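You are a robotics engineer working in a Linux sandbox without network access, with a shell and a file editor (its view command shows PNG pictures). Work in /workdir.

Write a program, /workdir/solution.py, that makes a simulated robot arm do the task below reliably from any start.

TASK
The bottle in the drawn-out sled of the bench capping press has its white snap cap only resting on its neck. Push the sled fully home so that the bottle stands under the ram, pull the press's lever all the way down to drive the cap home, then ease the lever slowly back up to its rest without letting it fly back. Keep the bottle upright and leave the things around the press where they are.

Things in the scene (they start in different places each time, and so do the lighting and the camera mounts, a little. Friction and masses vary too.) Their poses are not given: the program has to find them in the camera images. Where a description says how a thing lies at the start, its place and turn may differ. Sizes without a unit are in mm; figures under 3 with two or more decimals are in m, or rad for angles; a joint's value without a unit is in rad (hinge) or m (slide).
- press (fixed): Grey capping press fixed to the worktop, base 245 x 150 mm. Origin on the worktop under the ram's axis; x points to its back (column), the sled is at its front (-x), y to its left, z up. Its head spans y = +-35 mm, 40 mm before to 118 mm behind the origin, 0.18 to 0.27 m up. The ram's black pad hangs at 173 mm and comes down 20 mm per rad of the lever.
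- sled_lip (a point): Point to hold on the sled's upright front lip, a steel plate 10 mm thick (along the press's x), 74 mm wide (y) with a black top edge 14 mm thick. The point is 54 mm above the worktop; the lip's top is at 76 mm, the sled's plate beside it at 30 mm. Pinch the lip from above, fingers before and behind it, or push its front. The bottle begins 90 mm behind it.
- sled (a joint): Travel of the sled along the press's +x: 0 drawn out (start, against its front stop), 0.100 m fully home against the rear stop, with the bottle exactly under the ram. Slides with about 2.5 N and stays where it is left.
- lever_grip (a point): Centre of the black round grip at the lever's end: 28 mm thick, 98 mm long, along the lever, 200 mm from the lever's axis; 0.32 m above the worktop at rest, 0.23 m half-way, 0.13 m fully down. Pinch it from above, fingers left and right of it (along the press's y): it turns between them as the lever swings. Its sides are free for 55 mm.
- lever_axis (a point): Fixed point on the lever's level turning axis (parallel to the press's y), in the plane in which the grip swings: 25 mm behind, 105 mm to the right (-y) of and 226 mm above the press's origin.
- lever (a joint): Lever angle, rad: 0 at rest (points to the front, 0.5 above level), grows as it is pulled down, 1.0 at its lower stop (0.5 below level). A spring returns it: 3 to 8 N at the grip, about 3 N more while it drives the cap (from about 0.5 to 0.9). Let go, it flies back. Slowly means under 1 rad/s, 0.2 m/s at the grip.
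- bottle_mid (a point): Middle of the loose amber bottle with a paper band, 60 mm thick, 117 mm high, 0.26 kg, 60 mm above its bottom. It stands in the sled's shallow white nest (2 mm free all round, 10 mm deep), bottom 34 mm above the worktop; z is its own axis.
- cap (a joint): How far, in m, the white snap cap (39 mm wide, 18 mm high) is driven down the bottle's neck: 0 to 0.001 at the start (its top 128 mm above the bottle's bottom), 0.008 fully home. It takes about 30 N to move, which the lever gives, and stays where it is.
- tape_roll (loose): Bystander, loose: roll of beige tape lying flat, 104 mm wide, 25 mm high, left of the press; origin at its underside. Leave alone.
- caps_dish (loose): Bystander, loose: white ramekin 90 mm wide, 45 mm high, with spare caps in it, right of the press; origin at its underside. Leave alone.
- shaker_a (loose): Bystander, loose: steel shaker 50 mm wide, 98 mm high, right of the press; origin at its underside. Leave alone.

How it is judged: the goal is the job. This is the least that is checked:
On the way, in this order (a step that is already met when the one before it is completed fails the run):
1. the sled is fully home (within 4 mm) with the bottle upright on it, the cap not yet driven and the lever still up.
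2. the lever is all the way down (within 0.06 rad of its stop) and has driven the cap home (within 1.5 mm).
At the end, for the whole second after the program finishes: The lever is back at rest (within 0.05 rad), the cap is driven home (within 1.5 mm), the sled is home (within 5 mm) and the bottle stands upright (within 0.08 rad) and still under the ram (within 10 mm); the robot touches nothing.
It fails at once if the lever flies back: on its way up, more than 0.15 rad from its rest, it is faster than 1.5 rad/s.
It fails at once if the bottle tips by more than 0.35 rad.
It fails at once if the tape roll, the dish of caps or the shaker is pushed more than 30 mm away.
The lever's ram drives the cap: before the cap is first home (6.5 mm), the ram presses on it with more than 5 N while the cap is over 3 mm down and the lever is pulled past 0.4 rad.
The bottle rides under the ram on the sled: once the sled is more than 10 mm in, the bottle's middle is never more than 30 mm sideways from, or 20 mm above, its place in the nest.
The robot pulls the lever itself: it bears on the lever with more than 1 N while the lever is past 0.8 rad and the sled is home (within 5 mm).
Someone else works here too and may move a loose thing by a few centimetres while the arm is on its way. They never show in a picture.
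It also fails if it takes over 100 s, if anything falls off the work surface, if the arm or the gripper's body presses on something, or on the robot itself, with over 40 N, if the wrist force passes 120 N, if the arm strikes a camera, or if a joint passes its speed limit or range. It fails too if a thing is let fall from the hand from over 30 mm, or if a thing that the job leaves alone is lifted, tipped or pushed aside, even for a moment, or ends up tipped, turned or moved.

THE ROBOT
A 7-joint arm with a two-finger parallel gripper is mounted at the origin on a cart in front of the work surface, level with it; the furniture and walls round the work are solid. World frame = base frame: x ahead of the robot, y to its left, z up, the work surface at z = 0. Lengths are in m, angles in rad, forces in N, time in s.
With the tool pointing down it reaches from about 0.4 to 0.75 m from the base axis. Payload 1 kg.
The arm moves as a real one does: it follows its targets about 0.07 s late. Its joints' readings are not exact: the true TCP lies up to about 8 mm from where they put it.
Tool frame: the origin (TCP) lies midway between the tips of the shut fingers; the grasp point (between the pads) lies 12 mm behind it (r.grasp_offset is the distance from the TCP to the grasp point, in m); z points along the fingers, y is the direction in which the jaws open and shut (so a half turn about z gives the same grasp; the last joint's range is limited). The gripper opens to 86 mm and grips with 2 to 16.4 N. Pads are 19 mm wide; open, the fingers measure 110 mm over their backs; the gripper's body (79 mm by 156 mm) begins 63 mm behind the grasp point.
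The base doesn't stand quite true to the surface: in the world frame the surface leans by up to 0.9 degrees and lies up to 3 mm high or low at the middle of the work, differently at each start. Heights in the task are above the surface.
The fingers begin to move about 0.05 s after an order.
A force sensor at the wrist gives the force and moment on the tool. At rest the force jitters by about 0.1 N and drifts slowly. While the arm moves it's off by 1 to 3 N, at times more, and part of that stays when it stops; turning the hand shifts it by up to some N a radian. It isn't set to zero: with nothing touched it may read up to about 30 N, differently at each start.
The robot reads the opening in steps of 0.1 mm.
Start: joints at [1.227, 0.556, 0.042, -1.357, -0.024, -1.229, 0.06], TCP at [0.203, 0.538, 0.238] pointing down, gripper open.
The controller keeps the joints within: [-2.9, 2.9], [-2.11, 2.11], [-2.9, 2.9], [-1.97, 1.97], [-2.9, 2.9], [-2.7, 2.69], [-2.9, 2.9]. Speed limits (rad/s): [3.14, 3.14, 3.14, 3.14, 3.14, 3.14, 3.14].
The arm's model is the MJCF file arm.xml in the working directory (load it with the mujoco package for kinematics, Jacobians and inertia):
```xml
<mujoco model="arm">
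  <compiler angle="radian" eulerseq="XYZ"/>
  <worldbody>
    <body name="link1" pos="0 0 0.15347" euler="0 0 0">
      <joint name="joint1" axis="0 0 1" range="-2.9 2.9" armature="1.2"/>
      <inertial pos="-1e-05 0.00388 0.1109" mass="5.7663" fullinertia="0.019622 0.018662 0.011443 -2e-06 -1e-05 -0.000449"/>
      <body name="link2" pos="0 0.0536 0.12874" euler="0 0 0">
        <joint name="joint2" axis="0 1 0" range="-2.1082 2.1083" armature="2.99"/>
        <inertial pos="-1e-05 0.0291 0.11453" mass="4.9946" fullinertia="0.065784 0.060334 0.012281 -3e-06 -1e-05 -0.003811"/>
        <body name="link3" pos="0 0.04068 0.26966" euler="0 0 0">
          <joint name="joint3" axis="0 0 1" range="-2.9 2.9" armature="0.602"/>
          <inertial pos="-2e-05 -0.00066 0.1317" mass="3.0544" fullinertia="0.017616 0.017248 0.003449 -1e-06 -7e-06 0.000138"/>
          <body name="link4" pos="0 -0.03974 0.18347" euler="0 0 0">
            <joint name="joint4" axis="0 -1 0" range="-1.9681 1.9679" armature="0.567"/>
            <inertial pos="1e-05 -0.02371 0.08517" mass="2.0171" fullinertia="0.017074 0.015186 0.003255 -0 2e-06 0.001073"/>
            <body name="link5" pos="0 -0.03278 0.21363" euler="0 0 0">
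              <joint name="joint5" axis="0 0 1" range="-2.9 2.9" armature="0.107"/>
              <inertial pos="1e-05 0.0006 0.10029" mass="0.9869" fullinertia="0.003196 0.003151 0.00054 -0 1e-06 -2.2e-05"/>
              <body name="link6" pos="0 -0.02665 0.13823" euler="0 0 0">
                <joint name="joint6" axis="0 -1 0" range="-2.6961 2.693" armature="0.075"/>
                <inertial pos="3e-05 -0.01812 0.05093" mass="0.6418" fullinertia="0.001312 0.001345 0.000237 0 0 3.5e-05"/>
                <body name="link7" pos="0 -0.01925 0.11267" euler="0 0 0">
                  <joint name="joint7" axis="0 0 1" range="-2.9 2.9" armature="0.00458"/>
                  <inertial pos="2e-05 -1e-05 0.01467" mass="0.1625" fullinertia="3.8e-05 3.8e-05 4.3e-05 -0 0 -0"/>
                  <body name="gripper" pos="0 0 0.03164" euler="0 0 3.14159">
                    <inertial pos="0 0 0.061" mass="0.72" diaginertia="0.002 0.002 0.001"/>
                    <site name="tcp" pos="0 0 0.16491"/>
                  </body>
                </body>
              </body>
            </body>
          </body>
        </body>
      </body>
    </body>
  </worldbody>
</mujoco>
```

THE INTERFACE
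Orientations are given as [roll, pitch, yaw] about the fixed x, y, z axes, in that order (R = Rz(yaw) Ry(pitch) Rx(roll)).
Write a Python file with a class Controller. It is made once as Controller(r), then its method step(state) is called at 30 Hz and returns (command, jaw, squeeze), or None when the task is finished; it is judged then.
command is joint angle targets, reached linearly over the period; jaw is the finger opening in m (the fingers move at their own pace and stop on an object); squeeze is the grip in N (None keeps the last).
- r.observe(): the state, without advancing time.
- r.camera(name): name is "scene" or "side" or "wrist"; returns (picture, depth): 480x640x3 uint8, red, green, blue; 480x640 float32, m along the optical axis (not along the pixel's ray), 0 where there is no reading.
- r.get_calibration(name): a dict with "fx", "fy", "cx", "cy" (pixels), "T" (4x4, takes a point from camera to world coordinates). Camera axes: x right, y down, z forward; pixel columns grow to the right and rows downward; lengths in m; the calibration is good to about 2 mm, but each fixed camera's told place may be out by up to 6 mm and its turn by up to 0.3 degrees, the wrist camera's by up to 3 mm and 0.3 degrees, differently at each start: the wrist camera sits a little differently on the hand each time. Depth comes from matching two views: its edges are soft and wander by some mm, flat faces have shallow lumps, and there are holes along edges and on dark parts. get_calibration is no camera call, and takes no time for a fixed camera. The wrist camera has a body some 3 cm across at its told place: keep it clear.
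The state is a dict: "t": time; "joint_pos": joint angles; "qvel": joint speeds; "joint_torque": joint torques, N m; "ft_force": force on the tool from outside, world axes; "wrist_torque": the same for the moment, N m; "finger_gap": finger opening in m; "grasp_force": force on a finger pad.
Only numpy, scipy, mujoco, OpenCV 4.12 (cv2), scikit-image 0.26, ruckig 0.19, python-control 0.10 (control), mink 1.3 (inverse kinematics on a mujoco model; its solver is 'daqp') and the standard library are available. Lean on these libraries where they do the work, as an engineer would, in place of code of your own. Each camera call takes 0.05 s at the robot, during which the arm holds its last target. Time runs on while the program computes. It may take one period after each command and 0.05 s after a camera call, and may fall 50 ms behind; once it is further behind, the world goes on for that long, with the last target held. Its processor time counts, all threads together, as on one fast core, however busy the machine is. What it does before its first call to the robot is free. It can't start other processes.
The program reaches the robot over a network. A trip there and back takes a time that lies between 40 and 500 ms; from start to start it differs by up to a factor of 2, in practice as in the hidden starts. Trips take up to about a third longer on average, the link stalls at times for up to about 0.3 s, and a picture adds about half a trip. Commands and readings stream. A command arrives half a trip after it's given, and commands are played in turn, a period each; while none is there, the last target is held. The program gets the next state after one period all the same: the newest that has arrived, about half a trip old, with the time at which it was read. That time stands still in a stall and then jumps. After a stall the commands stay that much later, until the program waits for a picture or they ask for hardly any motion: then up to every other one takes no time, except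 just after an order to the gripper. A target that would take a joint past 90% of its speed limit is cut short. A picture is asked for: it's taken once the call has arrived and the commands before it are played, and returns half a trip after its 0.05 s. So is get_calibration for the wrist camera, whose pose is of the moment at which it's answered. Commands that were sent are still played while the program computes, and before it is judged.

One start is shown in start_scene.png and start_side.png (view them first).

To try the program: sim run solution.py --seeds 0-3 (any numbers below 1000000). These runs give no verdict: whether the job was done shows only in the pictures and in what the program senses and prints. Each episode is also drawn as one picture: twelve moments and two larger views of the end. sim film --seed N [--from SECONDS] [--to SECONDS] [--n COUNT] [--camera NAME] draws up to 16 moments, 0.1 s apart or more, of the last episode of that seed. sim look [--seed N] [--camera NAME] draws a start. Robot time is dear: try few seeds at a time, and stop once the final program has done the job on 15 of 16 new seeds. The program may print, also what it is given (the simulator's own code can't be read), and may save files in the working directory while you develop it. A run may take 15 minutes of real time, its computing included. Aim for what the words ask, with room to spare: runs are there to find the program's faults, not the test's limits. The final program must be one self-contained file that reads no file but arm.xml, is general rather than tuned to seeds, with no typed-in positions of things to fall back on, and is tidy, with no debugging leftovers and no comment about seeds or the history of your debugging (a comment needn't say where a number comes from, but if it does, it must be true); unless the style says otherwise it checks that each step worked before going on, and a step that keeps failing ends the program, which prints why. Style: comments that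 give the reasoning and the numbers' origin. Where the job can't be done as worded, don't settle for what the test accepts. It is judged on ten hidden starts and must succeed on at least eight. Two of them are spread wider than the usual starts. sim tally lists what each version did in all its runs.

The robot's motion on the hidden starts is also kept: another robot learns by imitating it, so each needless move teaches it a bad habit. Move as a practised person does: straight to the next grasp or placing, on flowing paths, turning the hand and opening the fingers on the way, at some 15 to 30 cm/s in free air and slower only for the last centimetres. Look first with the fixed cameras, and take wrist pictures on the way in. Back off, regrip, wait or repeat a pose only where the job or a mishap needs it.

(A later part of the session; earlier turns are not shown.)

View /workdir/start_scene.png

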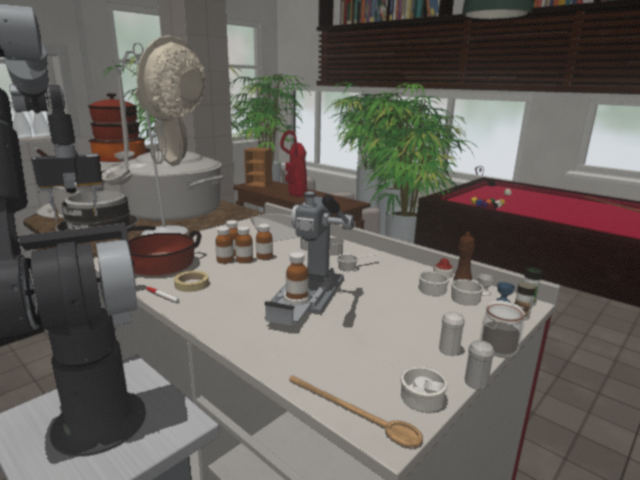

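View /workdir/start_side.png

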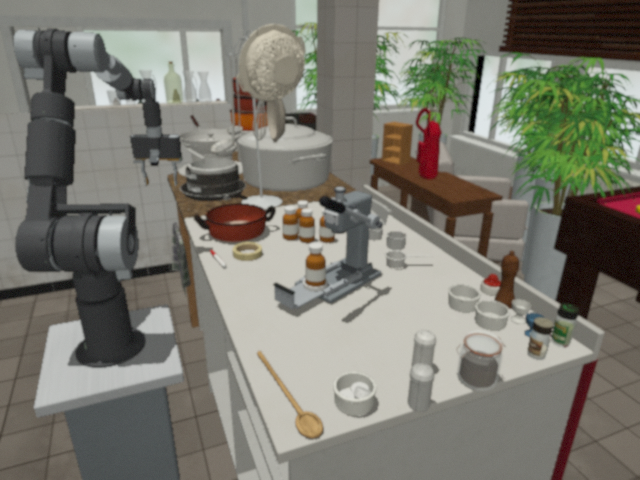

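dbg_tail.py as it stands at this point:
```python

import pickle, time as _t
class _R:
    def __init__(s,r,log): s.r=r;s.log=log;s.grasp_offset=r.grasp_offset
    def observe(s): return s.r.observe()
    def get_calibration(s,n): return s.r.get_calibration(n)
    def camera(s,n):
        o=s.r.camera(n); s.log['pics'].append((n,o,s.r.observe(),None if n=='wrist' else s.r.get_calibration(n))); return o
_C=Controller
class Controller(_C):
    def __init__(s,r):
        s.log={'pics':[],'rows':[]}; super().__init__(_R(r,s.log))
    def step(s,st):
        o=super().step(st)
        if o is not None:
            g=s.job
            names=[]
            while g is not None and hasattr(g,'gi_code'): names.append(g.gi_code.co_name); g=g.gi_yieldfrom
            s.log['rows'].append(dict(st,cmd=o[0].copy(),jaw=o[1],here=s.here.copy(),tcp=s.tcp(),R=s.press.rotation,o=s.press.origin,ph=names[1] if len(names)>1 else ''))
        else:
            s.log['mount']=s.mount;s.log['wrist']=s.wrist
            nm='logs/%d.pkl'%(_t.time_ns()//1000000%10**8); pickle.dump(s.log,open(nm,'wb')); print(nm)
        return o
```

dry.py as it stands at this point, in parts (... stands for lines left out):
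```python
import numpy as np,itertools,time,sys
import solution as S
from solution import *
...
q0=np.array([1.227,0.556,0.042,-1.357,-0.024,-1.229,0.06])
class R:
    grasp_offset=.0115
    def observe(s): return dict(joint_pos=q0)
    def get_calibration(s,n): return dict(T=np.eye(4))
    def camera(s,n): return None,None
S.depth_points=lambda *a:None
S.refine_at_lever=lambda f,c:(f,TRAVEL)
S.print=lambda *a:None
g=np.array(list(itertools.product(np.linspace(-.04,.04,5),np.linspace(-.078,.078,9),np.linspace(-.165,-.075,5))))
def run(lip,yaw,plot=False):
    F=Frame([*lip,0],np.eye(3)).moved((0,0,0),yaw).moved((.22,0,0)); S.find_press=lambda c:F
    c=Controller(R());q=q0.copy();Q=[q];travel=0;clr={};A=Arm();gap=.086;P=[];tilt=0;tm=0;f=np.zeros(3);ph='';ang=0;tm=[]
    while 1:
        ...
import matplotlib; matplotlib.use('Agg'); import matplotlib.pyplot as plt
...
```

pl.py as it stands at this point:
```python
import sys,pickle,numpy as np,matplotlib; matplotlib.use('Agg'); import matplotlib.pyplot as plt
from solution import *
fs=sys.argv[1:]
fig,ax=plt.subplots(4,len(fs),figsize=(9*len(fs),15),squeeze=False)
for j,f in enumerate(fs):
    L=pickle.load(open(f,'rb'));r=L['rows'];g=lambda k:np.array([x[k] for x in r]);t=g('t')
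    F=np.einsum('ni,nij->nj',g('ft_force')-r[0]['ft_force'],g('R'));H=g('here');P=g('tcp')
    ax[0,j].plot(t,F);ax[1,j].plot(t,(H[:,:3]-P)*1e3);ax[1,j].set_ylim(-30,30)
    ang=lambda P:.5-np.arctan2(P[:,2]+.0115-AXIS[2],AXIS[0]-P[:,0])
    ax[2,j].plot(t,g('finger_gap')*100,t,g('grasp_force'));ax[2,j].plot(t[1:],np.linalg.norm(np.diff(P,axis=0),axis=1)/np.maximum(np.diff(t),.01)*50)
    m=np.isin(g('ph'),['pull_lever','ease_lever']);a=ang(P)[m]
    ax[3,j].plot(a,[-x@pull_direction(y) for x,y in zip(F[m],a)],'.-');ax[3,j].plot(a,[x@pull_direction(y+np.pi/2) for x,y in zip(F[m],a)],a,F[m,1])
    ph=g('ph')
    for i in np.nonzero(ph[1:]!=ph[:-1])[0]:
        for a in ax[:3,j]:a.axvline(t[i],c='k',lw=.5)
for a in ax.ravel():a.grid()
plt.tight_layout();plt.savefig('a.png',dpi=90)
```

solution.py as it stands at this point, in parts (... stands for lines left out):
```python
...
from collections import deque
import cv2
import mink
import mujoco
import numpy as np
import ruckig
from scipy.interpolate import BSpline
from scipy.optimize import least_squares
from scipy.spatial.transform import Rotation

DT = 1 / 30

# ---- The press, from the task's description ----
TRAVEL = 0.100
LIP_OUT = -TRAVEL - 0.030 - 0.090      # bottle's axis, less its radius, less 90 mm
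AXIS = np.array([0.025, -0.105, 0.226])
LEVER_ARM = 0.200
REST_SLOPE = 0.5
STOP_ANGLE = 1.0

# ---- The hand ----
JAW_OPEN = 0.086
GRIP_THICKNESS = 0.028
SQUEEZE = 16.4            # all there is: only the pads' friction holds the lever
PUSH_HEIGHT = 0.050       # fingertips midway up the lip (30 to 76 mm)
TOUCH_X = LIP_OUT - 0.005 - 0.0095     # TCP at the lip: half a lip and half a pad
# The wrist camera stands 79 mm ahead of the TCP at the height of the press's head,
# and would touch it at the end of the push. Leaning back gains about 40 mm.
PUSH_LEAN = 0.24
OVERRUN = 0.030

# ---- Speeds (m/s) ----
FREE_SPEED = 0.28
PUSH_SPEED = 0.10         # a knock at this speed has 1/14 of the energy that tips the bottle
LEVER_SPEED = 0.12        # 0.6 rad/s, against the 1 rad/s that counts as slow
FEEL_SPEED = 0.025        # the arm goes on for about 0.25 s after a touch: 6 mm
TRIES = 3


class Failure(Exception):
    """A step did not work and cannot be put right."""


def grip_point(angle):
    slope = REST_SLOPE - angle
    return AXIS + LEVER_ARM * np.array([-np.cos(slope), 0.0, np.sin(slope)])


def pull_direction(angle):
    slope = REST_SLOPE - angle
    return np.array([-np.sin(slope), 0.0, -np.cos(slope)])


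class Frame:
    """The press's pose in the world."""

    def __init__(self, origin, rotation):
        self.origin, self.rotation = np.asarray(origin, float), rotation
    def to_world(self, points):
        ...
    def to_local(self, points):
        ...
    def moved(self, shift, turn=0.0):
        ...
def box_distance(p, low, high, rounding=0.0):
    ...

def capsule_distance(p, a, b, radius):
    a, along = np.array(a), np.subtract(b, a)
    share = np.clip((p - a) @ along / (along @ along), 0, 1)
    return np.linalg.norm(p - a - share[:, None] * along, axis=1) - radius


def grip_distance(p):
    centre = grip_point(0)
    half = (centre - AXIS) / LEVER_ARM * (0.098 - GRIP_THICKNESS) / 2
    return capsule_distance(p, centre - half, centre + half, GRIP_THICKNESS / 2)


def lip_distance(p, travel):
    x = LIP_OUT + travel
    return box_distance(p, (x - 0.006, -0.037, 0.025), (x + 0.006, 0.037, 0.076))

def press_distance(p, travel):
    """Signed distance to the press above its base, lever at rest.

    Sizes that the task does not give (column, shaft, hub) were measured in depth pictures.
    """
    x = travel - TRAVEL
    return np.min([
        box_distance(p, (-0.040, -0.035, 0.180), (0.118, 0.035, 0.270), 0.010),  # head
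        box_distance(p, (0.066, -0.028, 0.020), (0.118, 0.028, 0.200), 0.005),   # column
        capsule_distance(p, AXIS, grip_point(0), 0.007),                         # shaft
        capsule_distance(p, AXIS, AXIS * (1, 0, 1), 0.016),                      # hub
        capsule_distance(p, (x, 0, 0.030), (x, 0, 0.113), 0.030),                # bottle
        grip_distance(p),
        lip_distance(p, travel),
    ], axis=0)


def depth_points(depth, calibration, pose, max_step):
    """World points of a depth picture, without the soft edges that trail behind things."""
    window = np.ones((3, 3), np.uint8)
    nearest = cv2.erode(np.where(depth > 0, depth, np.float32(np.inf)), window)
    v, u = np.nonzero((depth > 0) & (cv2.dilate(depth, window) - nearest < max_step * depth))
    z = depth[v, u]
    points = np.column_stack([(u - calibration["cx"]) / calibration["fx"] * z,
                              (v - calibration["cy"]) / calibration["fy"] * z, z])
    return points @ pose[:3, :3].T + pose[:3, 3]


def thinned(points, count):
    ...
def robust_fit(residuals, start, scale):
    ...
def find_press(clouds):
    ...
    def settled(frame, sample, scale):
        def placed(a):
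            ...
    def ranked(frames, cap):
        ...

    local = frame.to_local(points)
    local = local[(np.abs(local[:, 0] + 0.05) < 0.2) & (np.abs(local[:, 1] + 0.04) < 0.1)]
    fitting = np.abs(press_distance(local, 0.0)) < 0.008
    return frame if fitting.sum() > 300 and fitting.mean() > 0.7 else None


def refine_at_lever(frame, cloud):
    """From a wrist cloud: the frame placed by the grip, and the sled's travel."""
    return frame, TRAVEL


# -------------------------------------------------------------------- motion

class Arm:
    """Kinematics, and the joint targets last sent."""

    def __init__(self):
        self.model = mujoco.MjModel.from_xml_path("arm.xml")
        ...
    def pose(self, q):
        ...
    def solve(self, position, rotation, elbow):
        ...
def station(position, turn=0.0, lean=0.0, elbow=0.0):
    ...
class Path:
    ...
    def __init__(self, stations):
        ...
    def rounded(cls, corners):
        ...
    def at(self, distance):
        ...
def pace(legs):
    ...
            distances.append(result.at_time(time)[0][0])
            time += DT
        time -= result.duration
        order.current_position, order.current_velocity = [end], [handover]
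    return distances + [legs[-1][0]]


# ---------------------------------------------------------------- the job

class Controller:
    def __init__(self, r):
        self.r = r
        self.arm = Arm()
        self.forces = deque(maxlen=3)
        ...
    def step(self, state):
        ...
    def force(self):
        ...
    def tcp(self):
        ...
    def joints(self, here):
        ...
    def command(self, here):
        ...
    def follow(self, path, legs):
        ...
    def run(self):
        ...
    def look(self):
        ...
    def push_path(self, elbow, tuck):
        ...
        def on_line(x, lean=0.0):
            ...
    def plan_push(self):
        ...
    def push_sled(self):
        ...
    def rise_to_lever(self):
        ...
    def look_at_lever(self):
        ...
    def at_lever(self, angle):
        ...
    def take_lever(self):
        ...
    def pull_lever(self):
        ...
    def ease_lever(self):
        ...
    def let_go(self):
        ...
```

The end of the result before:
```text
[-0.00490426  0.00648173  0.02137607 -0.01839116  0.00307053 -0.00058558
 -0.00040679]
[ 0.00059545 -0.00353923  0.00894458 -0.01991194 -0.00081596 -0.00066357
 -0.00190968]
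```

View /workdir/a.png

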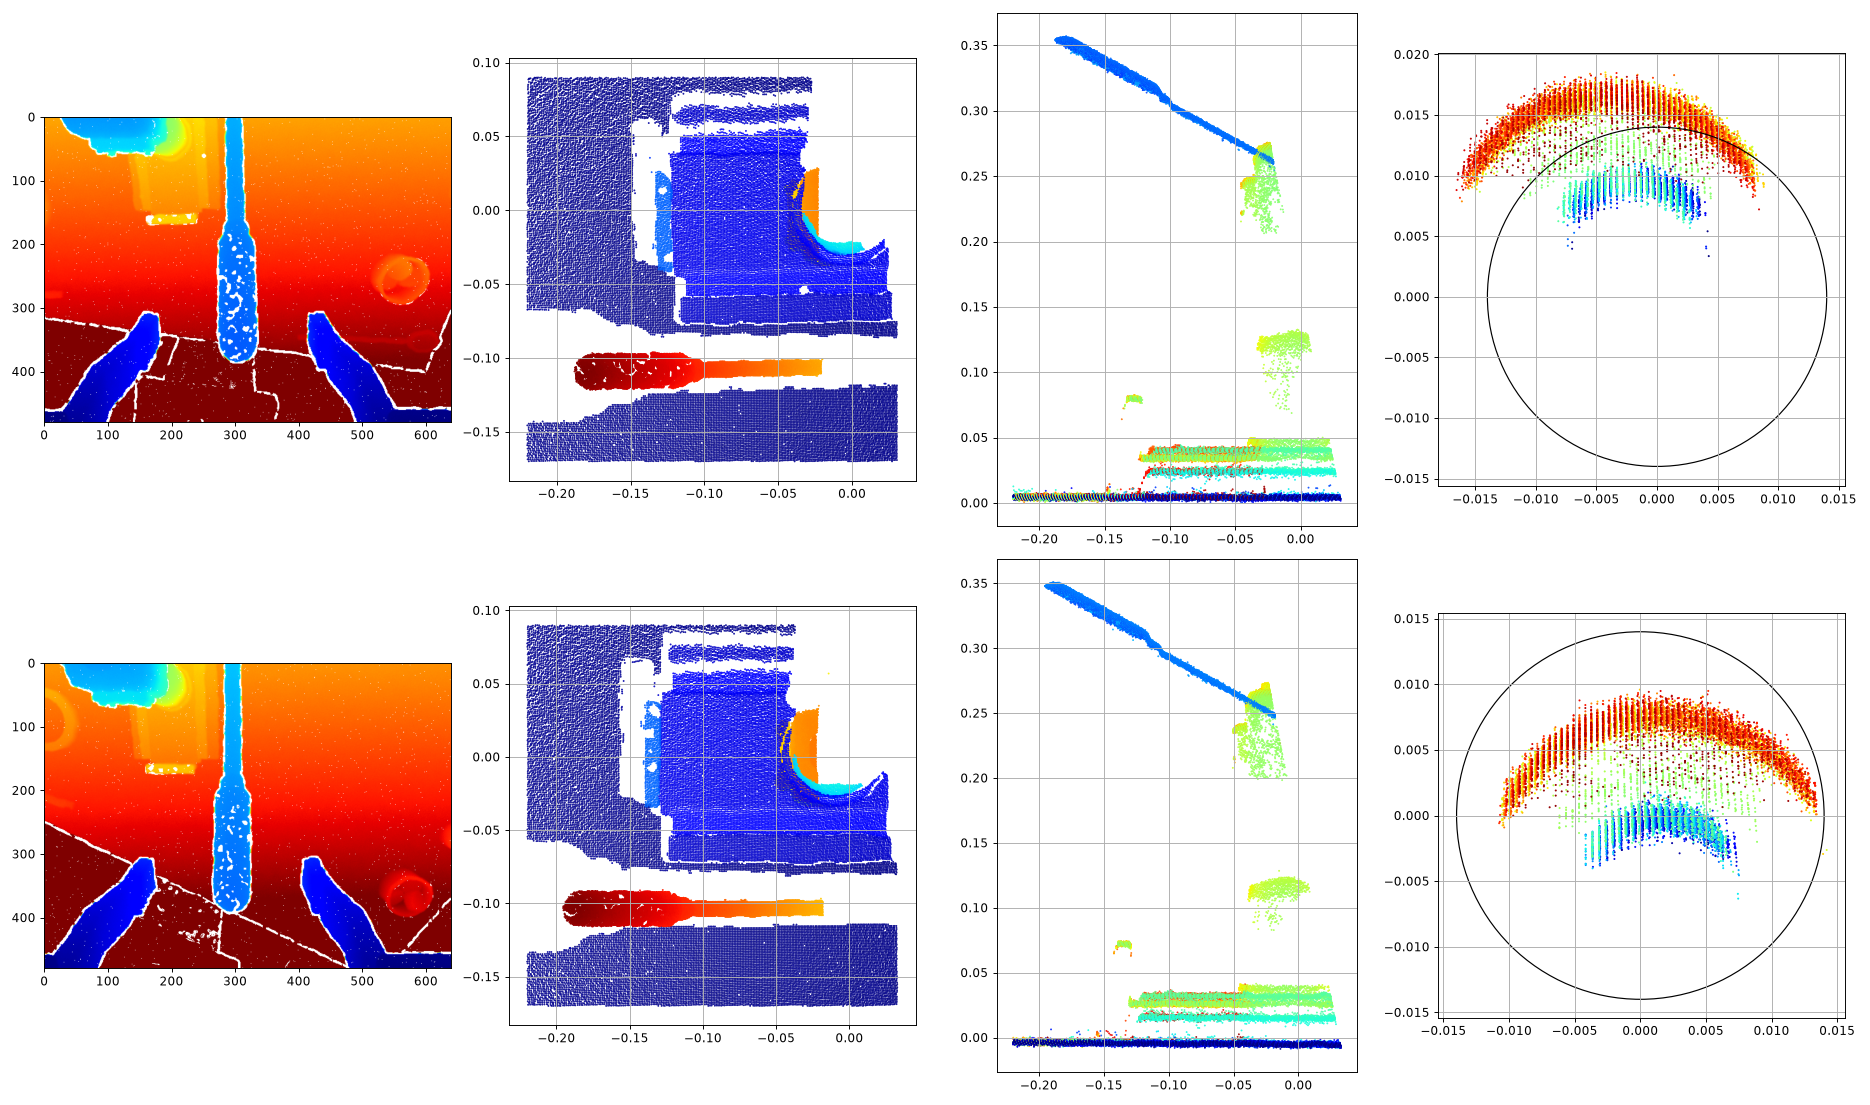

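```bash
cd /workdir; python - <<'E'
s=open('solution.py').read()
a=s.index("def refine_at_lever"); b=s.index("# -------------------------------------------------------------------- motion")
s=s[:a]+'''def refine_press(frame, cloud):
    """The frame corrected by a wrist cloud taken above the grip; None if no lever is at rest."""
    local = frame.to_local(cloud)
    lever = thinned(local[(lever_distance(local) < 0.025) & (local[:, 1] < -0.07)], 800)
    top = local[(np.abs(local[:, 2]) < 0.018) & (np.abs(local[:, 0] + 0.17) < 0.04)
                & (np.abs(local[:, 1] + 0.05) < 0.12)]
    if len(lever) < 200 or len(top) < 200:
        return None
    # The worktop gives the height; the sloping lever then gives x, y and the heading.
    height = np.median(top[:, 2])
    unmoved = Frame(np.zeros(3), np.eye(3))

    def misfit(a):
        return lever_distance(unmoved.moved((a[0], a[1], height), a[2]).to_local(lever))

    a = robust_fit(misfit, robust_fit(misfit, np.zeros(3), 0.01), 0.002)
    if np.median(np.abs(misfit(a))) > 0.002 or abs(a[2]) > 0.1:
        return None
    return frame.moved((a[0], a[1], height), a[2])


def sled_travel(local):
    """From the lip's top and the base's front edge. Both lie at about the same depth, so
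    the camera's errors cancel. None if either is not seen."""
    x, y, z = local.T
    lip = x[(np.abs(y) < 0.03) & (np.abs(z - 0.076) < 0.008) & (x > LIP_OUT - 0.02)]
    base = x[(np.abs(y + 0.058) < 0.012) & (np.abs(z - 0.03) < 0.015) & (np.abs(x + 0.1) < 0.04)]
    if len(lip) < 20 or len(base) < 50:
        return None
    # The lip is the foremost 14 mm at its height; the bottle stands well behind it.
    lip = lip[lip < np.percentile(lip, 5) + 0.02]
    return np.mean(np.percentile(lip, (5, 95))) - LIP_OUT - (np.percentile(base, 2) - BASE_FRONT)


def bottle_under_ram(local):
    """Whether the bottle's shoulder, which the head leaves in view, is where it belongs."""
    radius = np.linalg.norm(local[:, :2], axis=1)
    shoulder = radius[(radius < 0.06) & (np.abs(local[:, 2] - 0.11) < 0.02)]
    return len(shoulder) > 30 and abs(np.median(shoulder) - 0.030) < 0.008


'''+s[b:]
s=s.replace('''def grip_distance(p):
    centre = grip_point(0)
    half = (centre - AXIS) / LEVER_ARM * (0.098 - GRIP_THICKNESS) / 2
    return capsule_distance(p, centre - half, centre + half, GRIP_THICKNESS / 2)
''','''def lever_distance(p):
    centre = grip_point(0)
    half = (centre - AXIS) / LEVER_ARM * (0.098 - GRIP_THICKNESS) / 2
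    return np.minimum(capsule_distance(p, centre - half, centre + half, GRIP_THICKNESS / 2),
                      capsule_distance(p, AXIS, centre, 0.007))
''').replace("        capsule_distance(p, AXIS, grip_point(0), 0.007),                         # shaft\n","").replace("        grip_distance(p),","        lever_distance(p),")
s=s.replace("AXIS = np","BASE_FRONT = -0.110\nAXIS = np",1)
open('solution.py','w').write(s)
E
cat > w2.py <<'E'
import sys,pickle,numpy as np,time
from solution import *
np.set_printoptions(precision=4,suppress=True,linewidth=170)
A=Arm()
for f in sys.argv[1:]:
  L=pickle.load(open(f,'rb'));r=L['rows']
  for n,(im,d),st,_ in [p for p in L['pics'] if p[0]=='wrist']:
    F=Frame(r[0]['o'],r[0]['R']);T=A.pose(st['joint_pos'])@L['mount'];t=time.process_time()
    C=depth_points(d,L['wrist'],T,.02);t1=time.process_time();G=refine_press(F,C);P=G.to_local(C);x,y,z=P.T
    lip = x[(np.abs(y) < 0.03) & (np.abs(z - 0.076) < 0.008) & (x > LIP_OUT - 0.02)&(x<-.08)]
    base = x[(np.abs(y + 0.058) < 0.012) & (np.abs(z - 0.03) < 0.015) & (np.abs(x + 0.1) < 0.04)]
    rad=np.hypot(x,y);sh=rad[(rad<.06)&(abs(z-.11)<.02)]
    tr=sled_travel(P);b=bottle_under_ram(P);t2=time.process_time()
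    tp=[G.to_local(F.to_world(x['tcp']))[0] for x in r if x['grasp_force']>.5 and x['t']<st['t'] and x['finger_gap']<.01]
    print(f,F.to_local(G.origin),'%.3f'%(F.rotation.T@G.rotation)[1,0],'lip',len(lip),np.percentile(lip,[5,95]),'base %.4f'%np.percentile(base,2),'sh',len(sh),'%.4f'%np.median(sh),'trav %.4f'%tr,b,'touch %.4f %.4f'%(tp[0],max(tp)),'t %.3f %.3f'%(t1-t,t2-t1))
E
OMP_NUM_THREADS=1 python w2.py logs/*
```

```text
logs/19872025.pkl [-0.0071  0.0017 -0.0038] 0.001 lip 530 [-0.132  -0.1222] base -0.1146 sh 738 0.0275 trav 0.0975 True touch -0.2342 -0.1348 t 0.022 0.050
logs/19872041.pkl [-0.0043 -0.0009  0.0043] 0.020 lip 583 [-0.1281 -0.1185] base -0.1113 sh 755 0.0268 trav 0.0980 True touch -0.2316 -0.1319 t 0.013 0.043
```

```bash
cd /workdir; python - <<'E'
s=open('solution.py').read()
a=s.index("# ---- The press, from"); b=s.index("class Failure")
s=s[:a]+'''# ---- The press, from the task's description ----
TRAVEL = 0.100
AXIS = np.array([0.025, -0.105, 0.226])
LEVER_ARM = 0.200
REST_SLOPE = 0.5
STOP_ANGLE = 1.0
GRIP_THICKNESS = 0.028

# ---- The press, as measured in wrist pictures ----
LIP_OUT = -0.225          # x of the lip's middle with the sled drawn out
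BASE_FRONT = -0.113       # x of the base's front edge

# ---- The hand ----
JAW_OPEN = 0.086
SQUEEZE = 16.4            # all there is: only the pads' friction holds the lever
PUSH_HEIGHT = 0.050       # fingertips about midway up the lip (30 to 76 mm)
TOUCH_X = LIP_OUT - 0.010     # x of the TCP when the fingers meet the lip (measured)
# The wrist camera stands 79 mm ahead of the TCP at the height of the press's head and
# would touch it at the end of the push. Leaning the hand back gains about 30 mm.
PUSH_LEAN = 0.24
OVERRUN = 0.030           # how far past its expected place a stop is felt for
HOVER = 0.050             # fingertips above the grip's centre: 30 mm clear of its top

# ---- Speeds, m/s ----
FREE_SPEED = 0.27
TURN_SPEED = 0.18         # in tight curves, where the arm would swing wide
PUSH_SPEED = 0.10         # v^2 / 2 is 1/14 of the g * 7 mm that tips the bottle over
LEVER_SPEED = 0.12        # 0.6 rad/s, against the 1 rad/s that counts as slow
FEEL_SPEED = 0.025        # link, lag and filter add up to about 0.3 s: 8 mm, or 15 N more

# ---- Forces, N. A rise is reckoned from the same stroke's own level, which cancels
# the sensor's offset and the friction of the day. ----
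STOP_RISE = 6.0           # twice the sensor's error in motion
BLOCKED = 25.0            # twice what the lever needs before the cap is home
CRASH = 60.0              # half the wrist's limit

TRIES = 3


'''+s[b:]
s=s.replace('''    local = frame.to_local(cloud)
    lever = thinned(local[(lever_distance(local) < 0.025) & (local[:, 1] < -0.07)], 800)
''','''    local = frame.to_local(cloud)
    lever = thinned(local[(np.abs(local[:, 1] - AXIS[1]) < 0.04) & (local[:, 2] > 0.23)], 2000)
    lever = thinned(lever[lever_distance(lever) < 0.025], 800)
''')
a=s.index("# ---------------------------------------------------------------- the job")
s=s[:a]+'''# ------------------------------------------------------------------- the job

class Controller:
    """The job is one generator; each of its steps yields a command per period."""

    def __init__(self, r):
        self.r = r
        self.arm = Arm()
        self.forces = deque(maxlen=3)
        self.idle_force = None
        self.jaw = JAW_OPEN
        self.job = self.run()

    def step(self, state):
        self.state = state
        self.forces.append(np.array(state["ft_force"]))
        if self.idle_force is None:
            self.idle_force = self.forces[0]
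        try:
            if np.linalg.norm(np.mean(self.forces, axis=0) - self.idle_force) > CRASH:
                raise Failure("the hand has run into something")
            return next(self.job, None)
        except Failure as reason:
            print("Stopped:", reason)
            return None

    def run(self):
        self.look()

        path = self.plan_push()
        for _ in range(TRIES):
            felt = yield from self.push_sled(path)
            yield from self.rise_to_lever()
            travel = self.look_from_above()
            print(f"Sled {1000 * travel:.1f} mm in, stop {'felt' if felt else 'not felt'}.")
            if felt and travel > TRAVEL - 0.004:
                break
            path = self.return_path(travel)
        else:
            raise Failure("the sled does not go home")

        for _ in range(TRIES):
            self.check_bottle()
            pressed = False
            if (yield from self.take_lever()):
                pressed = yield from self.work_lever()
            yield from self.let_go()
            travel = self.look_from_above()
            if pressed:
                break
        else:
            raise Failure("the lever cannot be pulled to its stop")

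        self.check_bottle()
        if travel < TRAVEL - 0.005:
            raise Failure("the sled has not stayed home")
        print("Done: lever back at rest, sled home, bottle under the ram.")

    # ---- senses and orders

    def force(self):
        return np.mean(self.forces, axis=0) @ self.press.rotation

    def lever_angle(self):
        """The angle at which the joints' readings put the grasp point."""
        tcp = self.press.to_local(self.arm.pose(self.state["joint_pos"])[:3, 3])
        return REST_SLOPE - np.arctan2(tcp[2] + self.r.grasp_offset - AXIS[2], AXIS[0] - tcp[0])

    def joints(self, here):
        turn, lean, elbow = here[3:]
        hand = Rotation.from_euler("ZYX", [turn, -lean, np.pi]).as_matrix()
        return self.arm.solve(self.press.to_world(here[:3]), self.press.rotation @ hand, elbow)

    def command(self, here):
        self.here = here
        return self.joints(here), self.jaw, SQUEEZE

    def at(self, x, y, z, lean=0.0):
        return station((x, y, z), lean=lean, elbow=self.elbow)

    def at_lever(self, angle):
        return self.at(*(grip_point(angle) - (0, 0, self.r.grasp_offset)))

    def above_lever(self):
        return self.at(*(grip_point(0) + (0, 0, HOVER)))

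    # ---- looking

    def look(self):
        # With the mount known, a wrist picture needs no second trip to ask for its pose.
        self.wrist = self.r.get_calibration("wrist")
        self.mount = np.linalg.inv(self.arm.pose(self.r.observe()["joint_pos"])) @ self.wrist["T"]
        for _ in range(TRIES):
            clouds = []
            for name in ("scene", "side"):
                calibration = self.r.get_calibration(name)
                clouds.append(depth_points(self.r.camera(name)[1], calibration, calibration["T"]))
            self.press = find_press(clouds)
            if self.press is not None:
                break
        else:
            raise Failure("the fixed cameras do not show the press with its sled drawn out")
        q = np.array(self.r.observe()["joint_pos"])
        self.arm.target.update(q)
        pose = self.arm.pose(q)
        turn, pitch, _ = Rotation.from_matrix(self.press.rotation.T @ pose[:3, :3]).as_euler("ZYX")
        self.here = station(self.press.to_local(pose[:3, 3]), turn, -pitch, q[2])

    def look_from_above(self):
        """Correct the press's frame from above the grip, and return the sled's travel."""
        for _ in range(TRIES):
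            depth = self.r.camera("wrist")[1]
            pose = self.arm.pose(self.r.observe()["joint_pos"]) @ self.mount
            cloud = depth_points(depth, self.wrist, pose)
            press = refine_press(self.press, cloud)
            if press is None:
                continue
            self.view = press.to_local(cloud)
            travel = sled_travel(self.view)
            if travel is None:
                continue
            # Restate the hand's target in the new frame, so that it does not jump.
            change = self.press.rotation.T @ press.rotation
            self.here[:3] = press.to_local(self.press.to_world(self.here[:3]))
            self.here[3] -= np.arctan2(change[1, 0], change[0, 0])
            self.press = press
            return travel
        raise Failure("the wrist camera does not show the sled and the lever at rest")

    def check_bottle(self):
        if not bottle_under_ram(self.view):
            raise Failure("the bottle does not stand under the ram")

    # ---- the sled

    def push_path(self, tuck):
        """One curve from where the hand is, down in front of the lip and through the push."""
        def on_line(x, lean):
            return self.at(TOUCH_X + x, 0.0, PUSH_HEIGHT, lean)

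        front = on_line(-0.045, -tuck)
        back = self.here - front
        # Stay high over the clutter, and bow away from the base: a straight line would
        # fold the arm too far.
        over = front + 0.6 * back
        outward = self.press.to_world(over[:3])[:2]
        over[:2] += 0.04 * outward / np.linalg.norm(outward) @ self.press.rotation[:2, :2]
        over[2], over[4], over[5] = 0.21, -tuck, 0.7 * self.elbow
        above = front + station((*(0.05 * back[:2] / np.linalg.norm(back[:2])), 0.06))
        return Path.rounded([self.here, over, above, front, on_line(0.0, -tuck / 4),
                             on_line(0.06, 0.7 * PUSH_LEAN - tuck / 2),
                             on_line(TRAVEL + OVERRUN, PUSH_LEAN)])

    def plan_push(self):
        """The push in the plainest posture that keeps joint 4 clear of its end at -1.97.

        With the elbow up, the upright hand gets no nearer the base than 0.46 m, and the lip
        is often nearer. Swinging the elbow to the left, away from the lever, gains 0.1 m per
        rad; beyond that the fingers are tucked in towards the base until they reach the lip.
        """
        start = self.arm.target.q
        for self.elbow, tuck in ((-0.4, 0.0), (-0.6, 0.0), (-0.8, 0.0), (-0.9, 0.0),
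                                 (-0.9, 0.06), (-0.9, 0.12), (-1.0, 0.18)):
            path = self.push_path(tuck)
            fold = min(self.joints(path.at(d))[3] for d in np.linspace(0, path.length, 20))
            self.arm.target.update(start)
            if fold > -1.92:
                break
        return path

    def return_path(self, travel):
        """From above the grip back to a sled that is not home, and through the push again."""
        x = TOUCH_X + np.clip(travel, 0.0, TRAVEL)
        front = min(x - 0.045, TOUCH_X + 0.03)
        lean = PUSH_LEAN * (x - TOUCH_X) / TRAVEL
        return Path.rounded([self.here, self.at(-0.16, -0.04, 0.40), self.at(front, 0.04, 0.38),
                             self.at(front, 0.04, 0.2), self.at(front, 0.0, PUSH_HEIGHT + 0.03),
                             self.at(front, 0.0, PUSH_HEIGHT, lean / 2),
                             self.at(x - 0.02, 0.0, PUSH_HEIGHT, lean),
                             self.at(x, 0.0, PUSH_HEIGHT, lean),
                             self.at(TOUCH_X + TRAVEL + OVERRUN, 0.0, PUSH_HEIGHT, PUSH_LEAN)])

    def push_sled(self, path):
        """Push with shut fingers until the force rises. Returns whether it did."""
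        self.jaw = 0.0
        # The hand slows 30 mm before the lip, and again 12 mm before the stop, which is
        # about as far as the fixed cameras and the joints may be out together.
        home = path.length - OVERRUN
        legs = [(home - TRAVEL - 0.030, FREE_SPEED), (home - 0.012, PUSH_SPEED),
                (path.length, FEEL_SPEED)]
        sliding = []
        for distance in pace(legs):
            yield self.command(path.at(distance))
            push = -self.force()[0]
            if push + (self.idle_force @ self.press.rotation)[0] > BLOCKED:
                return True
            # The readings trail by up to 40 mm here, so the sled is moving by now.
            if distance > home - 0.045:
                sliding.append(push)
                if push > np.median(sliding) + STOP_RISE:
                    return True
        return False

    def rise_to_lever(self):
        """Off the lip, up on the lever's left and over its top, opening on the way.

        The gripper's body reaches 78 mm to the side and the grip begins at y = -91 mm,
        so the hand keeps 30 mm to the left until the fingertips are above the grip.
        """
        x, y, z, _, lean, _ = self.here
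        clear = min(x - 0.045, -0.175)       # keeps the camera off the press's head
        hover = self.above_lever()
        path = Path.rounded([self.here, self.at(x - 0.04, y + 0.005, z + 0.01, lean),
                             self.at(clear, 0.03, 0.15, 0.7 * lean),
                             self.at(clear + 0.005, 0.03, 0.32, 0.2 * lean),
                             self.at(-0.16, 0.01, 0.395),
                             hover + station((0, 0.01, 0.025)), hover])
        for distance in pace([(path.length - 0.10, FREE_SPEED), (path.length, TURN_SPEED)]):
            if distance > 0.08:
                self.jaw = JAW_OPEN
            yield self.command(path.at(distance))

    # ---- the lever

    def take_lever(self):
        """Come down round the grip and pinch it. Returns whether it is held."""
        goal = self.at_lever(0.0)
        path = Path.rounded([self.here, goal + station((0, 0, 0.03)), goal])
        distances = pace([(path.length, TURN_SPEED)])
        for i, distance in enumerate(distances):
            # The fingers take 0.4 s to meet the grip: they get there just after the hand.
            if len(distances) - i <= 0.2 / DT:
                self.jaw = 0.0
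            yield self.command(path.at(distance))
        for _ in range(round(1.5 / DT)):
            yield self.command(goal)
            if self.state["finger_gap"] > GRIP_THICKNESS + 0.010:
                self.free_force = self.force()
            elif self.state["grasp_force"] > 0.7 * SQUEEZE and self.holding():
                return True
        print("The grip is not between the fingers.")
        return False

    def holding(self):
        return abs(self.state["finger_gap"] - GRIP_THICKNESS) < 0.004

    def swing(self, angle):
        """One period on the lever's arc. Returns the load that the lever puts on the hand."""
        force = self.force() - self.free_force
        # Give way sideways. The arm's 1.5 N/mm and this 0.7 mm/s per N settle in about 1 s,
        # slow against the link's delay.
        self.sideways += 0.0007 * force[1] * DT
        yield self.command(self.at_lever(angle) + station((0, self.sideways, 0)))
        if self.state["finger_gap"] < GRIP_THICKNESS / 2:
            raise Failure("the lever has slipped out of the fingers")
        return -(self.force() - self.free_force) @ pull_direction(self.lever_angle())

    def work_lever(self):
        """Pull to the stop and ease back to rest. Returns whether the stop was reached.

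        As measured: the load is level from 0.6 to 0.9 rad while the cap slides. Once the
        cap is home it climbs by about 10 N over the last 0.05 rad, then steeply at the stop.
        The pull ends 6 N into that climb, and the commands already sent carry it on to the stop.
        """
        self.sideways = 0.0
        driving, peak, deepest = [], 0.0, 0.0
        full = STOP_ANGLE * LEVER_ARM
        for distance in pace([(full - 0.006, LEVER_SPEED), (full + OVERRUN, FEEL_SPEED)]):
            angle = distance / LEVER_ARM
            load = yield from self.swing(angle)
            if 0.65 < self.lever_angle() < 0.88:
                driving.append(load)
            if load > BLOCKED or (driving and load > np.median(driving) + STOP_RISE):
                break

        # The grip creeps a few mm up the pads under load, so the lever may be at rest before
        # the hand is back: the way up also ends when the lever starts to hold the hand back.
        back = angle * LEVER_ARM
        legs = [(back - 0.008, LEVER_SPEED), (back, FEEL_SPEED)] if back > 0.03 else [(back, FEEL_SPEED)]
        for distance in pace(legs):
            load = yield from self.swing(angle - distance / LEVER_ARM)
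            peak, deepest = max(peak, load), max(deepest, self.lever_angle())
            if self.lever_angle() < 0.15 and load < -STOP_RISE:
                break

        rise = peak - np.median(driving) if driving else 0.0
        print(f"Lever pulled to {deepest:.3f} rad, load {rise:.1f} N above the cap's sliding.")
        return deepest > STOP_ANGLE - 0.05 and rise > 9.0

    def let_go(self):
        self.jaw = JAW_OPEN
        for _ in range(3):       # the fingers are clear of the grip after 0.1 s
            yield self.command(self.here)
        path = Path.rounded([self.here, self.above_lever()])
        for distance in pace([(path.length, TURN_SPEED)]):
            yield self.command(path.at(distance))
'''
s=s.replace("def depth_points(depth, calibration, pose, max_step):","def depth_points(depth, calibration, pose):").replace("< max_step * depth","< 0.02 * depth")
open('solution.py','w').write(s)
t=open('dbg_tail.py').read().replace("tcp=s.tcp()","tcp=s.press.to_local(s.arm.pose(st['joint_pos'])[:3,3])");open('dbg_tail.py','w').write(t)
t=open('dry.py').read().replace("S.refine_at_lever=lambda f,c:(f,TRAVEL)","S.refine_press=lambda f,c:f;S.sled_travel=lambda v:TRAVEL;S.bottle_under_ram=lambda v:True").replace("S.depth_points=lambda *a:None","S.depth_points=lambda *a:np.zeros((1,3))").replace("'pull_lever','ease_lever'","'work_lever'");open('dry.py','w').write(t)
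t=open('pl.py').read().replace("'pull_lever','ease_lever'","'work_lever'");open('pl.py','w').write(t)
t=open('w2.py').read().replace(",T,.02)",",T)");open('w2.py','w').write(t)
E
OMP_NUM_THREADS=1 python dry.py; OMP_NUM_THREADS=1 python w2.py logs/*; mv logs old; mkdir logs
cat solution.py dbg_tail.py > dbg.py; sim run dbg.py --seeds 4-7
```

```text
(0.44, 0.08) 0 T26.6 el-0.80 {'body': 33, 'cam': 23, 'wrist': 69, 'l6': 53, 'fore': 53, 'tip': 39, 'fing': 42} v [0.59 0.54 0.78 0.77 1.   0.89 0.96] q4 -1.90 err 0.0 ms 17
(0.45, -0.04) 0.56 T27.1 el-0.90 {'body': 33, 'cam': 24, 'wrist': 69, 'l6': 42, 'fore': 38, 'tip': 29, 'fing': 42} v [0.69 0.61 0.67 0.91 0.99 0.85 0.94] q4 -1.91 err 0.0 ms 21
(0.447, 0.22) -0.65 T26.1 el-0.40 {'body': 33, 'cam': 23, 'wrist': 69, 'l6': 52, 'fore': 51, 'tip': 47, 'fing': 42} v [0.39 0.38 0.55 0.63 0.34 0.82 0.88] q4 -1.80 err 0.0 ms 6
(0.43, -0.057) 0.12 T27.0 el-0.90 {'body': 33, 'cam': 20, 'wrist': 68, 'l6': 47, 'fore': 46, 'tip': 36, 'fing': 42} v [0.68 0.6  0.69 0.83 1.03 0.85 0.97] q4 -1.88 err 0.0 ms 33
(0.39, 0) 0 T26.8 el-1.00 {'body': 33, 'cam': 19, 'wrist': 68, 'l6': 48, 'fore': 48, 'tip': 37, 'fing': 42} v [0.7  0.65 0.87 0.75 1.14 0.83 1.09] q4 -1.90 err 0.0 ms 38
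(0.4, -0.15) 0.8 T27.4 el-1.00 {'body': 33, 'cam': 19, 'wrist': 68, 'l6': 34, 'fore': 29, 'tip': 16, 'fing': 42} v [0.73 0.68 0.65 0.89 0.94 0.75 0.96] q4 -1.93 err 0.0 ms 38
(0.4, 0.3) -0.8 T25.8 el-0.40 {'body': 33, 'cam': 23, 'wrist': 69, 'l6': 48, 'fore': 40, 'tip': 48, 'fing': 42} v [0.32 0.39 0.7  0.57 0.45 0.75 1.55] q4 -1.90 err 0.0 ms 7
(0.4, 0.15) 0.8 T26.4 el-0.90 {'body': 33, 'cam': 23, 'wrist': 69, 'l6': 44, 'fore': 41, 'tip': 24, 'fing': 42} v [0.57 0.63 0.93 0.86 1.1  0.87 1.09] q4 -1.92 err 0.0 ms 22
(0.45, -0.15) -0.6 T27.3 el-0.90 {'body': 33, 'cam': 22, 'wrist': 68, 'l6': 53, 'fore': 54, 'tip': 46, 'fing': 42} v [0.69 0.51 0.63 0.76 0.85 0.85 0.77] q4 -1.88 err 0.0 ms 27
(0.54, 0.1) 0.3 T26.7 el-0.40 {'body': 33, 'cam': 23, 'wrist': 69, 'l6': 54, 'fore': 54, 'tip': 39, 'fing': 42} v [0.48 0.46 0.37 1.03 0.52 1.   0.53] q4 -1.74 err 0.0 ms 6
(0.37, 0) -0.2 T26.7 el-1.00 {'body': 33, 'cam': 19, 'wrist': 68, 'l6': 50, 'fore': 50, 'tip': 41, 'fing': 42} v [0.76 0.67 0.9  0.71 1.23 0.83 1.19] q4 -1.94 err 0.1 ms 38
logs/19872025.pkl [-0.0074  0.002  -0.0038] 0.003 lip 530 [-0.1317 -0.1219] base -0.1144 sh 738 0.0277 trav 0.0996 True touch -0.2339 -0.1345 t 0.022 0.028
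logs/19872041.pkl [-0.0042 -0.0009  0.0043] 0.019 lip 581 [-0.1282 -0.1186] base -0.1113 sh 755 0.0268 trav 0.0999 True touch -0.2317 -0.1320 t 0.019 0.025
seed 4: ran (17.26 s, 0.09 s of it while the program computed)
  peaks (forces smoothed over 0.04 s; joint_speed as a share of its limit): {'wrist_N': 38.71, 'joint_speed': 0.29}
  printed:
    Sled 99.9 mm in, stop felt.
    Lever pulled to 1.011 rad, load 18.2 N above the cap's sliding.
    Done: lever back at rest, sled home, bottle under the ram.
    logs/20064713.pkl
seed 5: ran (17.73 s, 0.09 s of it while the program computed)
  peaks (forces smoothed over 0.04 s; joint_speed as a share of its limit): {'wrist_N': 34.76, 'joint_speed': 0.31}
  printed:
    Sled 98.6 mm in, stop felt.
    Lever pulled to 1.025 rad, load 20.9 N above the cap's sliding.
    Done: lever back at rest, sled home, bottle under the ram.
    logs/20063777.pkl
seed 6: ran (18.14 s, 0.09 s of it while the program computed)
  peaks (forces smoothed over 0.04 s; joint_speed as a share of its limit): {'wrist_N': 27.39, 'joint_speed': 0.33}
  printed:
    Sled 100.9 mm in, stop felt.
    Lever pulled to 1.032 rad, load 15.0 N above the cap's sliding.
    Done: lever back at rest, sled home, bottle under the ram.
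    logs/20064419.pkl
seed 7: ran (17.09 s, 0.16 s of it while the program computed)
  peaks (forces smoothed over 0.04 s; joint_speed as a share of its limit): {'wrist_N': 32.82, 'joint_speed': 0.28}
  printed:
    Sled 98.4 mm in, stop felt.
    Lever pulled to 1.044 rad, load 20.9 N above the cap's sliding.
    Done: lever back at rest, sled home, bottle under the ram.
    logs/20064313.pkl
seed 4 drawn, picture: /workdir/pics/film_14_4.png
seed 5 drawn, picture: /workdir/pics/film_14_5.png
seed 6 drawn, picture: /workdir/pics/film_14_6.png
seed 7 drawn, picture: /workdir/pics/film_14_7.png
4 run
```

```bash
cd /workdir; sed -i 's/figsize=(9\*len(fs),15)/figsize=(5.5*len(fs),15)/' pl.py; python pl.py logs/20064713.pkl logs/20063777.pkl logs/20064419.pkl logs/20064313.pkl; OMP_NUM_THREADS=1 python w2.py logs/*; sim film --seed 6 --from 3 --to 8 --n 12 --camera side
```

View /workdir/a.png

```text
logs/20063777.pkl [ 0.0006 -0.004  -0.0025] 0.008 lip 542 [-0.128  -0.1194] base -0.1103 sh 723 0.0277 trav 0.0986 True touch -0.2366 -0.1364 t 0.020 0.025
logs/20063777.pkl [ 0.0013 -0.0057 -0.0017] 0.002 lip 574 [-0.1282 -0.1197] base -0.1110 sh 750 0.0281 trav 0.0991 True touch -0.2374 -0.1371 t 0.013 0.024
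logs/20064313.pkl [ 0.0078 -0.0035  0.002 ] 0.006 lip 448 [-0.1298 -0.1212] base -0.1120 sh 722 0.0286 trav 0.0984 True touch -0.2353 -0.1366 t 0.010 0.026
logs/20064313.pkl [ 0.0079 -0.0044  0.0018] 0.004 lip 463 [-0.1309 -0.1219] base -0.1127 sh 729 0.0288 trav 0.0983 True touch -0.2354 -0.1366 t 0.006 0.026
logs/20064419.pkl [-0.0014 -0.0045  0.0012] 0.014 lip 600 [-0.1301 -0.1209] base -0.1144 sh 702 0.0274 trav 0.1009 True touch -0.2340 -0.1352 t 0.006 0.026
logs/20064419.pkl [-0.0004 -0.0072  0.0024] 0.006 lip 412 [-0.1314 -0.1218] base -0.1139 sh 754 0.0279 trav 0.0993 True touch -0.2351 -0.1363 t 0.009 0.030
logs/20064713.pkl [ 0.0063 -0.0024 -0.0013] 0.011 lip 523 [-0.1297 -0.1212] base -0.1133 sh 755 0.0290 trav 0.0999 True touch -0.2363 -0.1370 t 0.006 0.026
logs/20064713.pkl [ 0.0062 -0.0029 -0.0012] 0.006 lip 534 [-0.1305 -0.1216] base -0.1124 sh 728 0.0287 trav 0.0983 True touch -0.2362 -0.1369 t 0.006 0.027
picture: /workdir/pics/part_0_6.png
```

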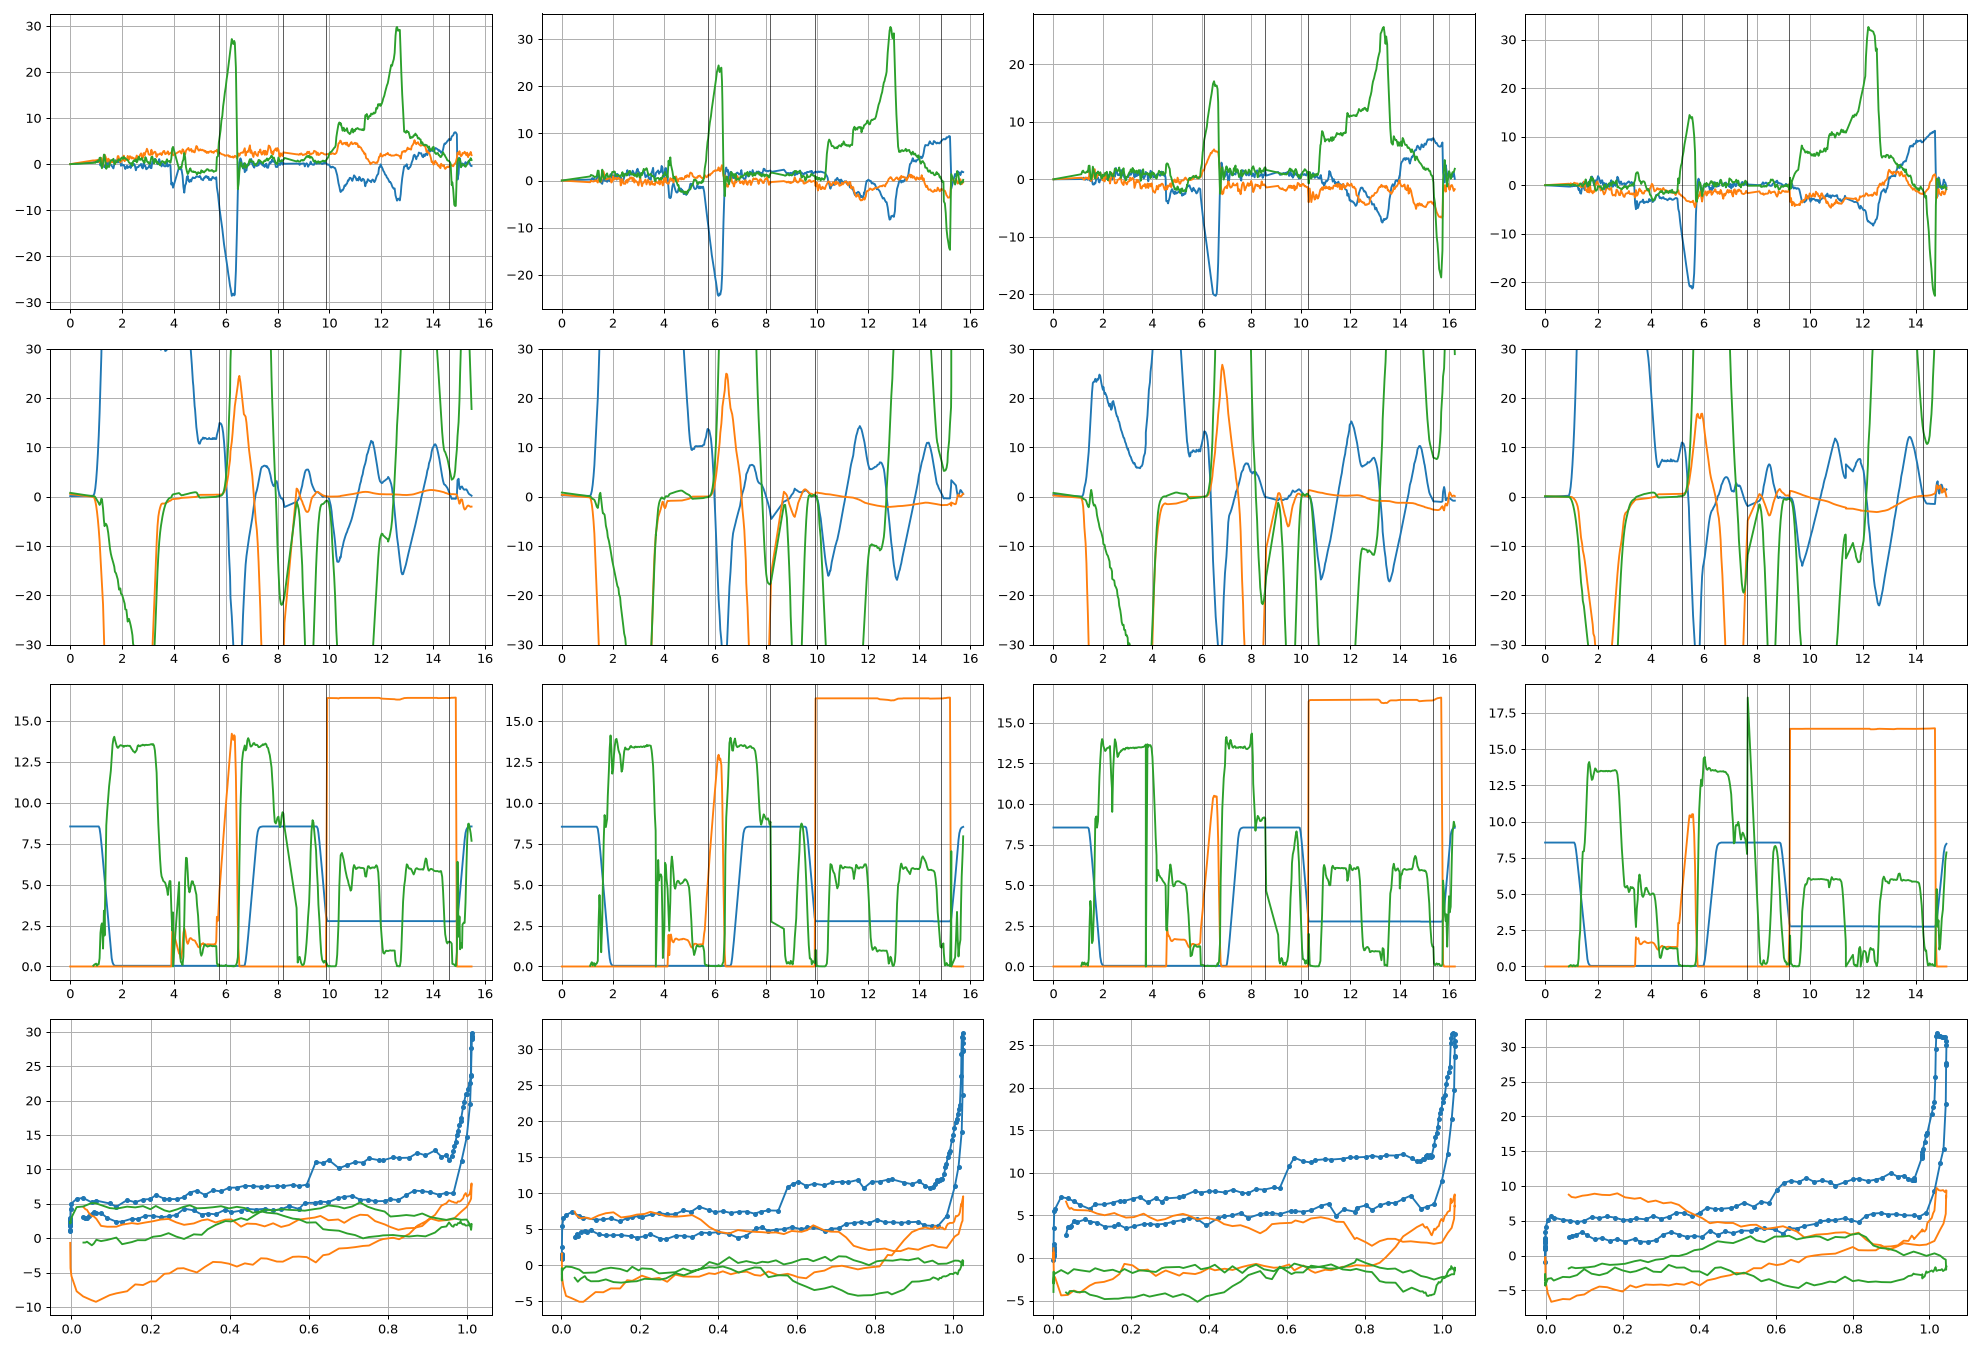

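View /workdir/pics/part_0_6.png

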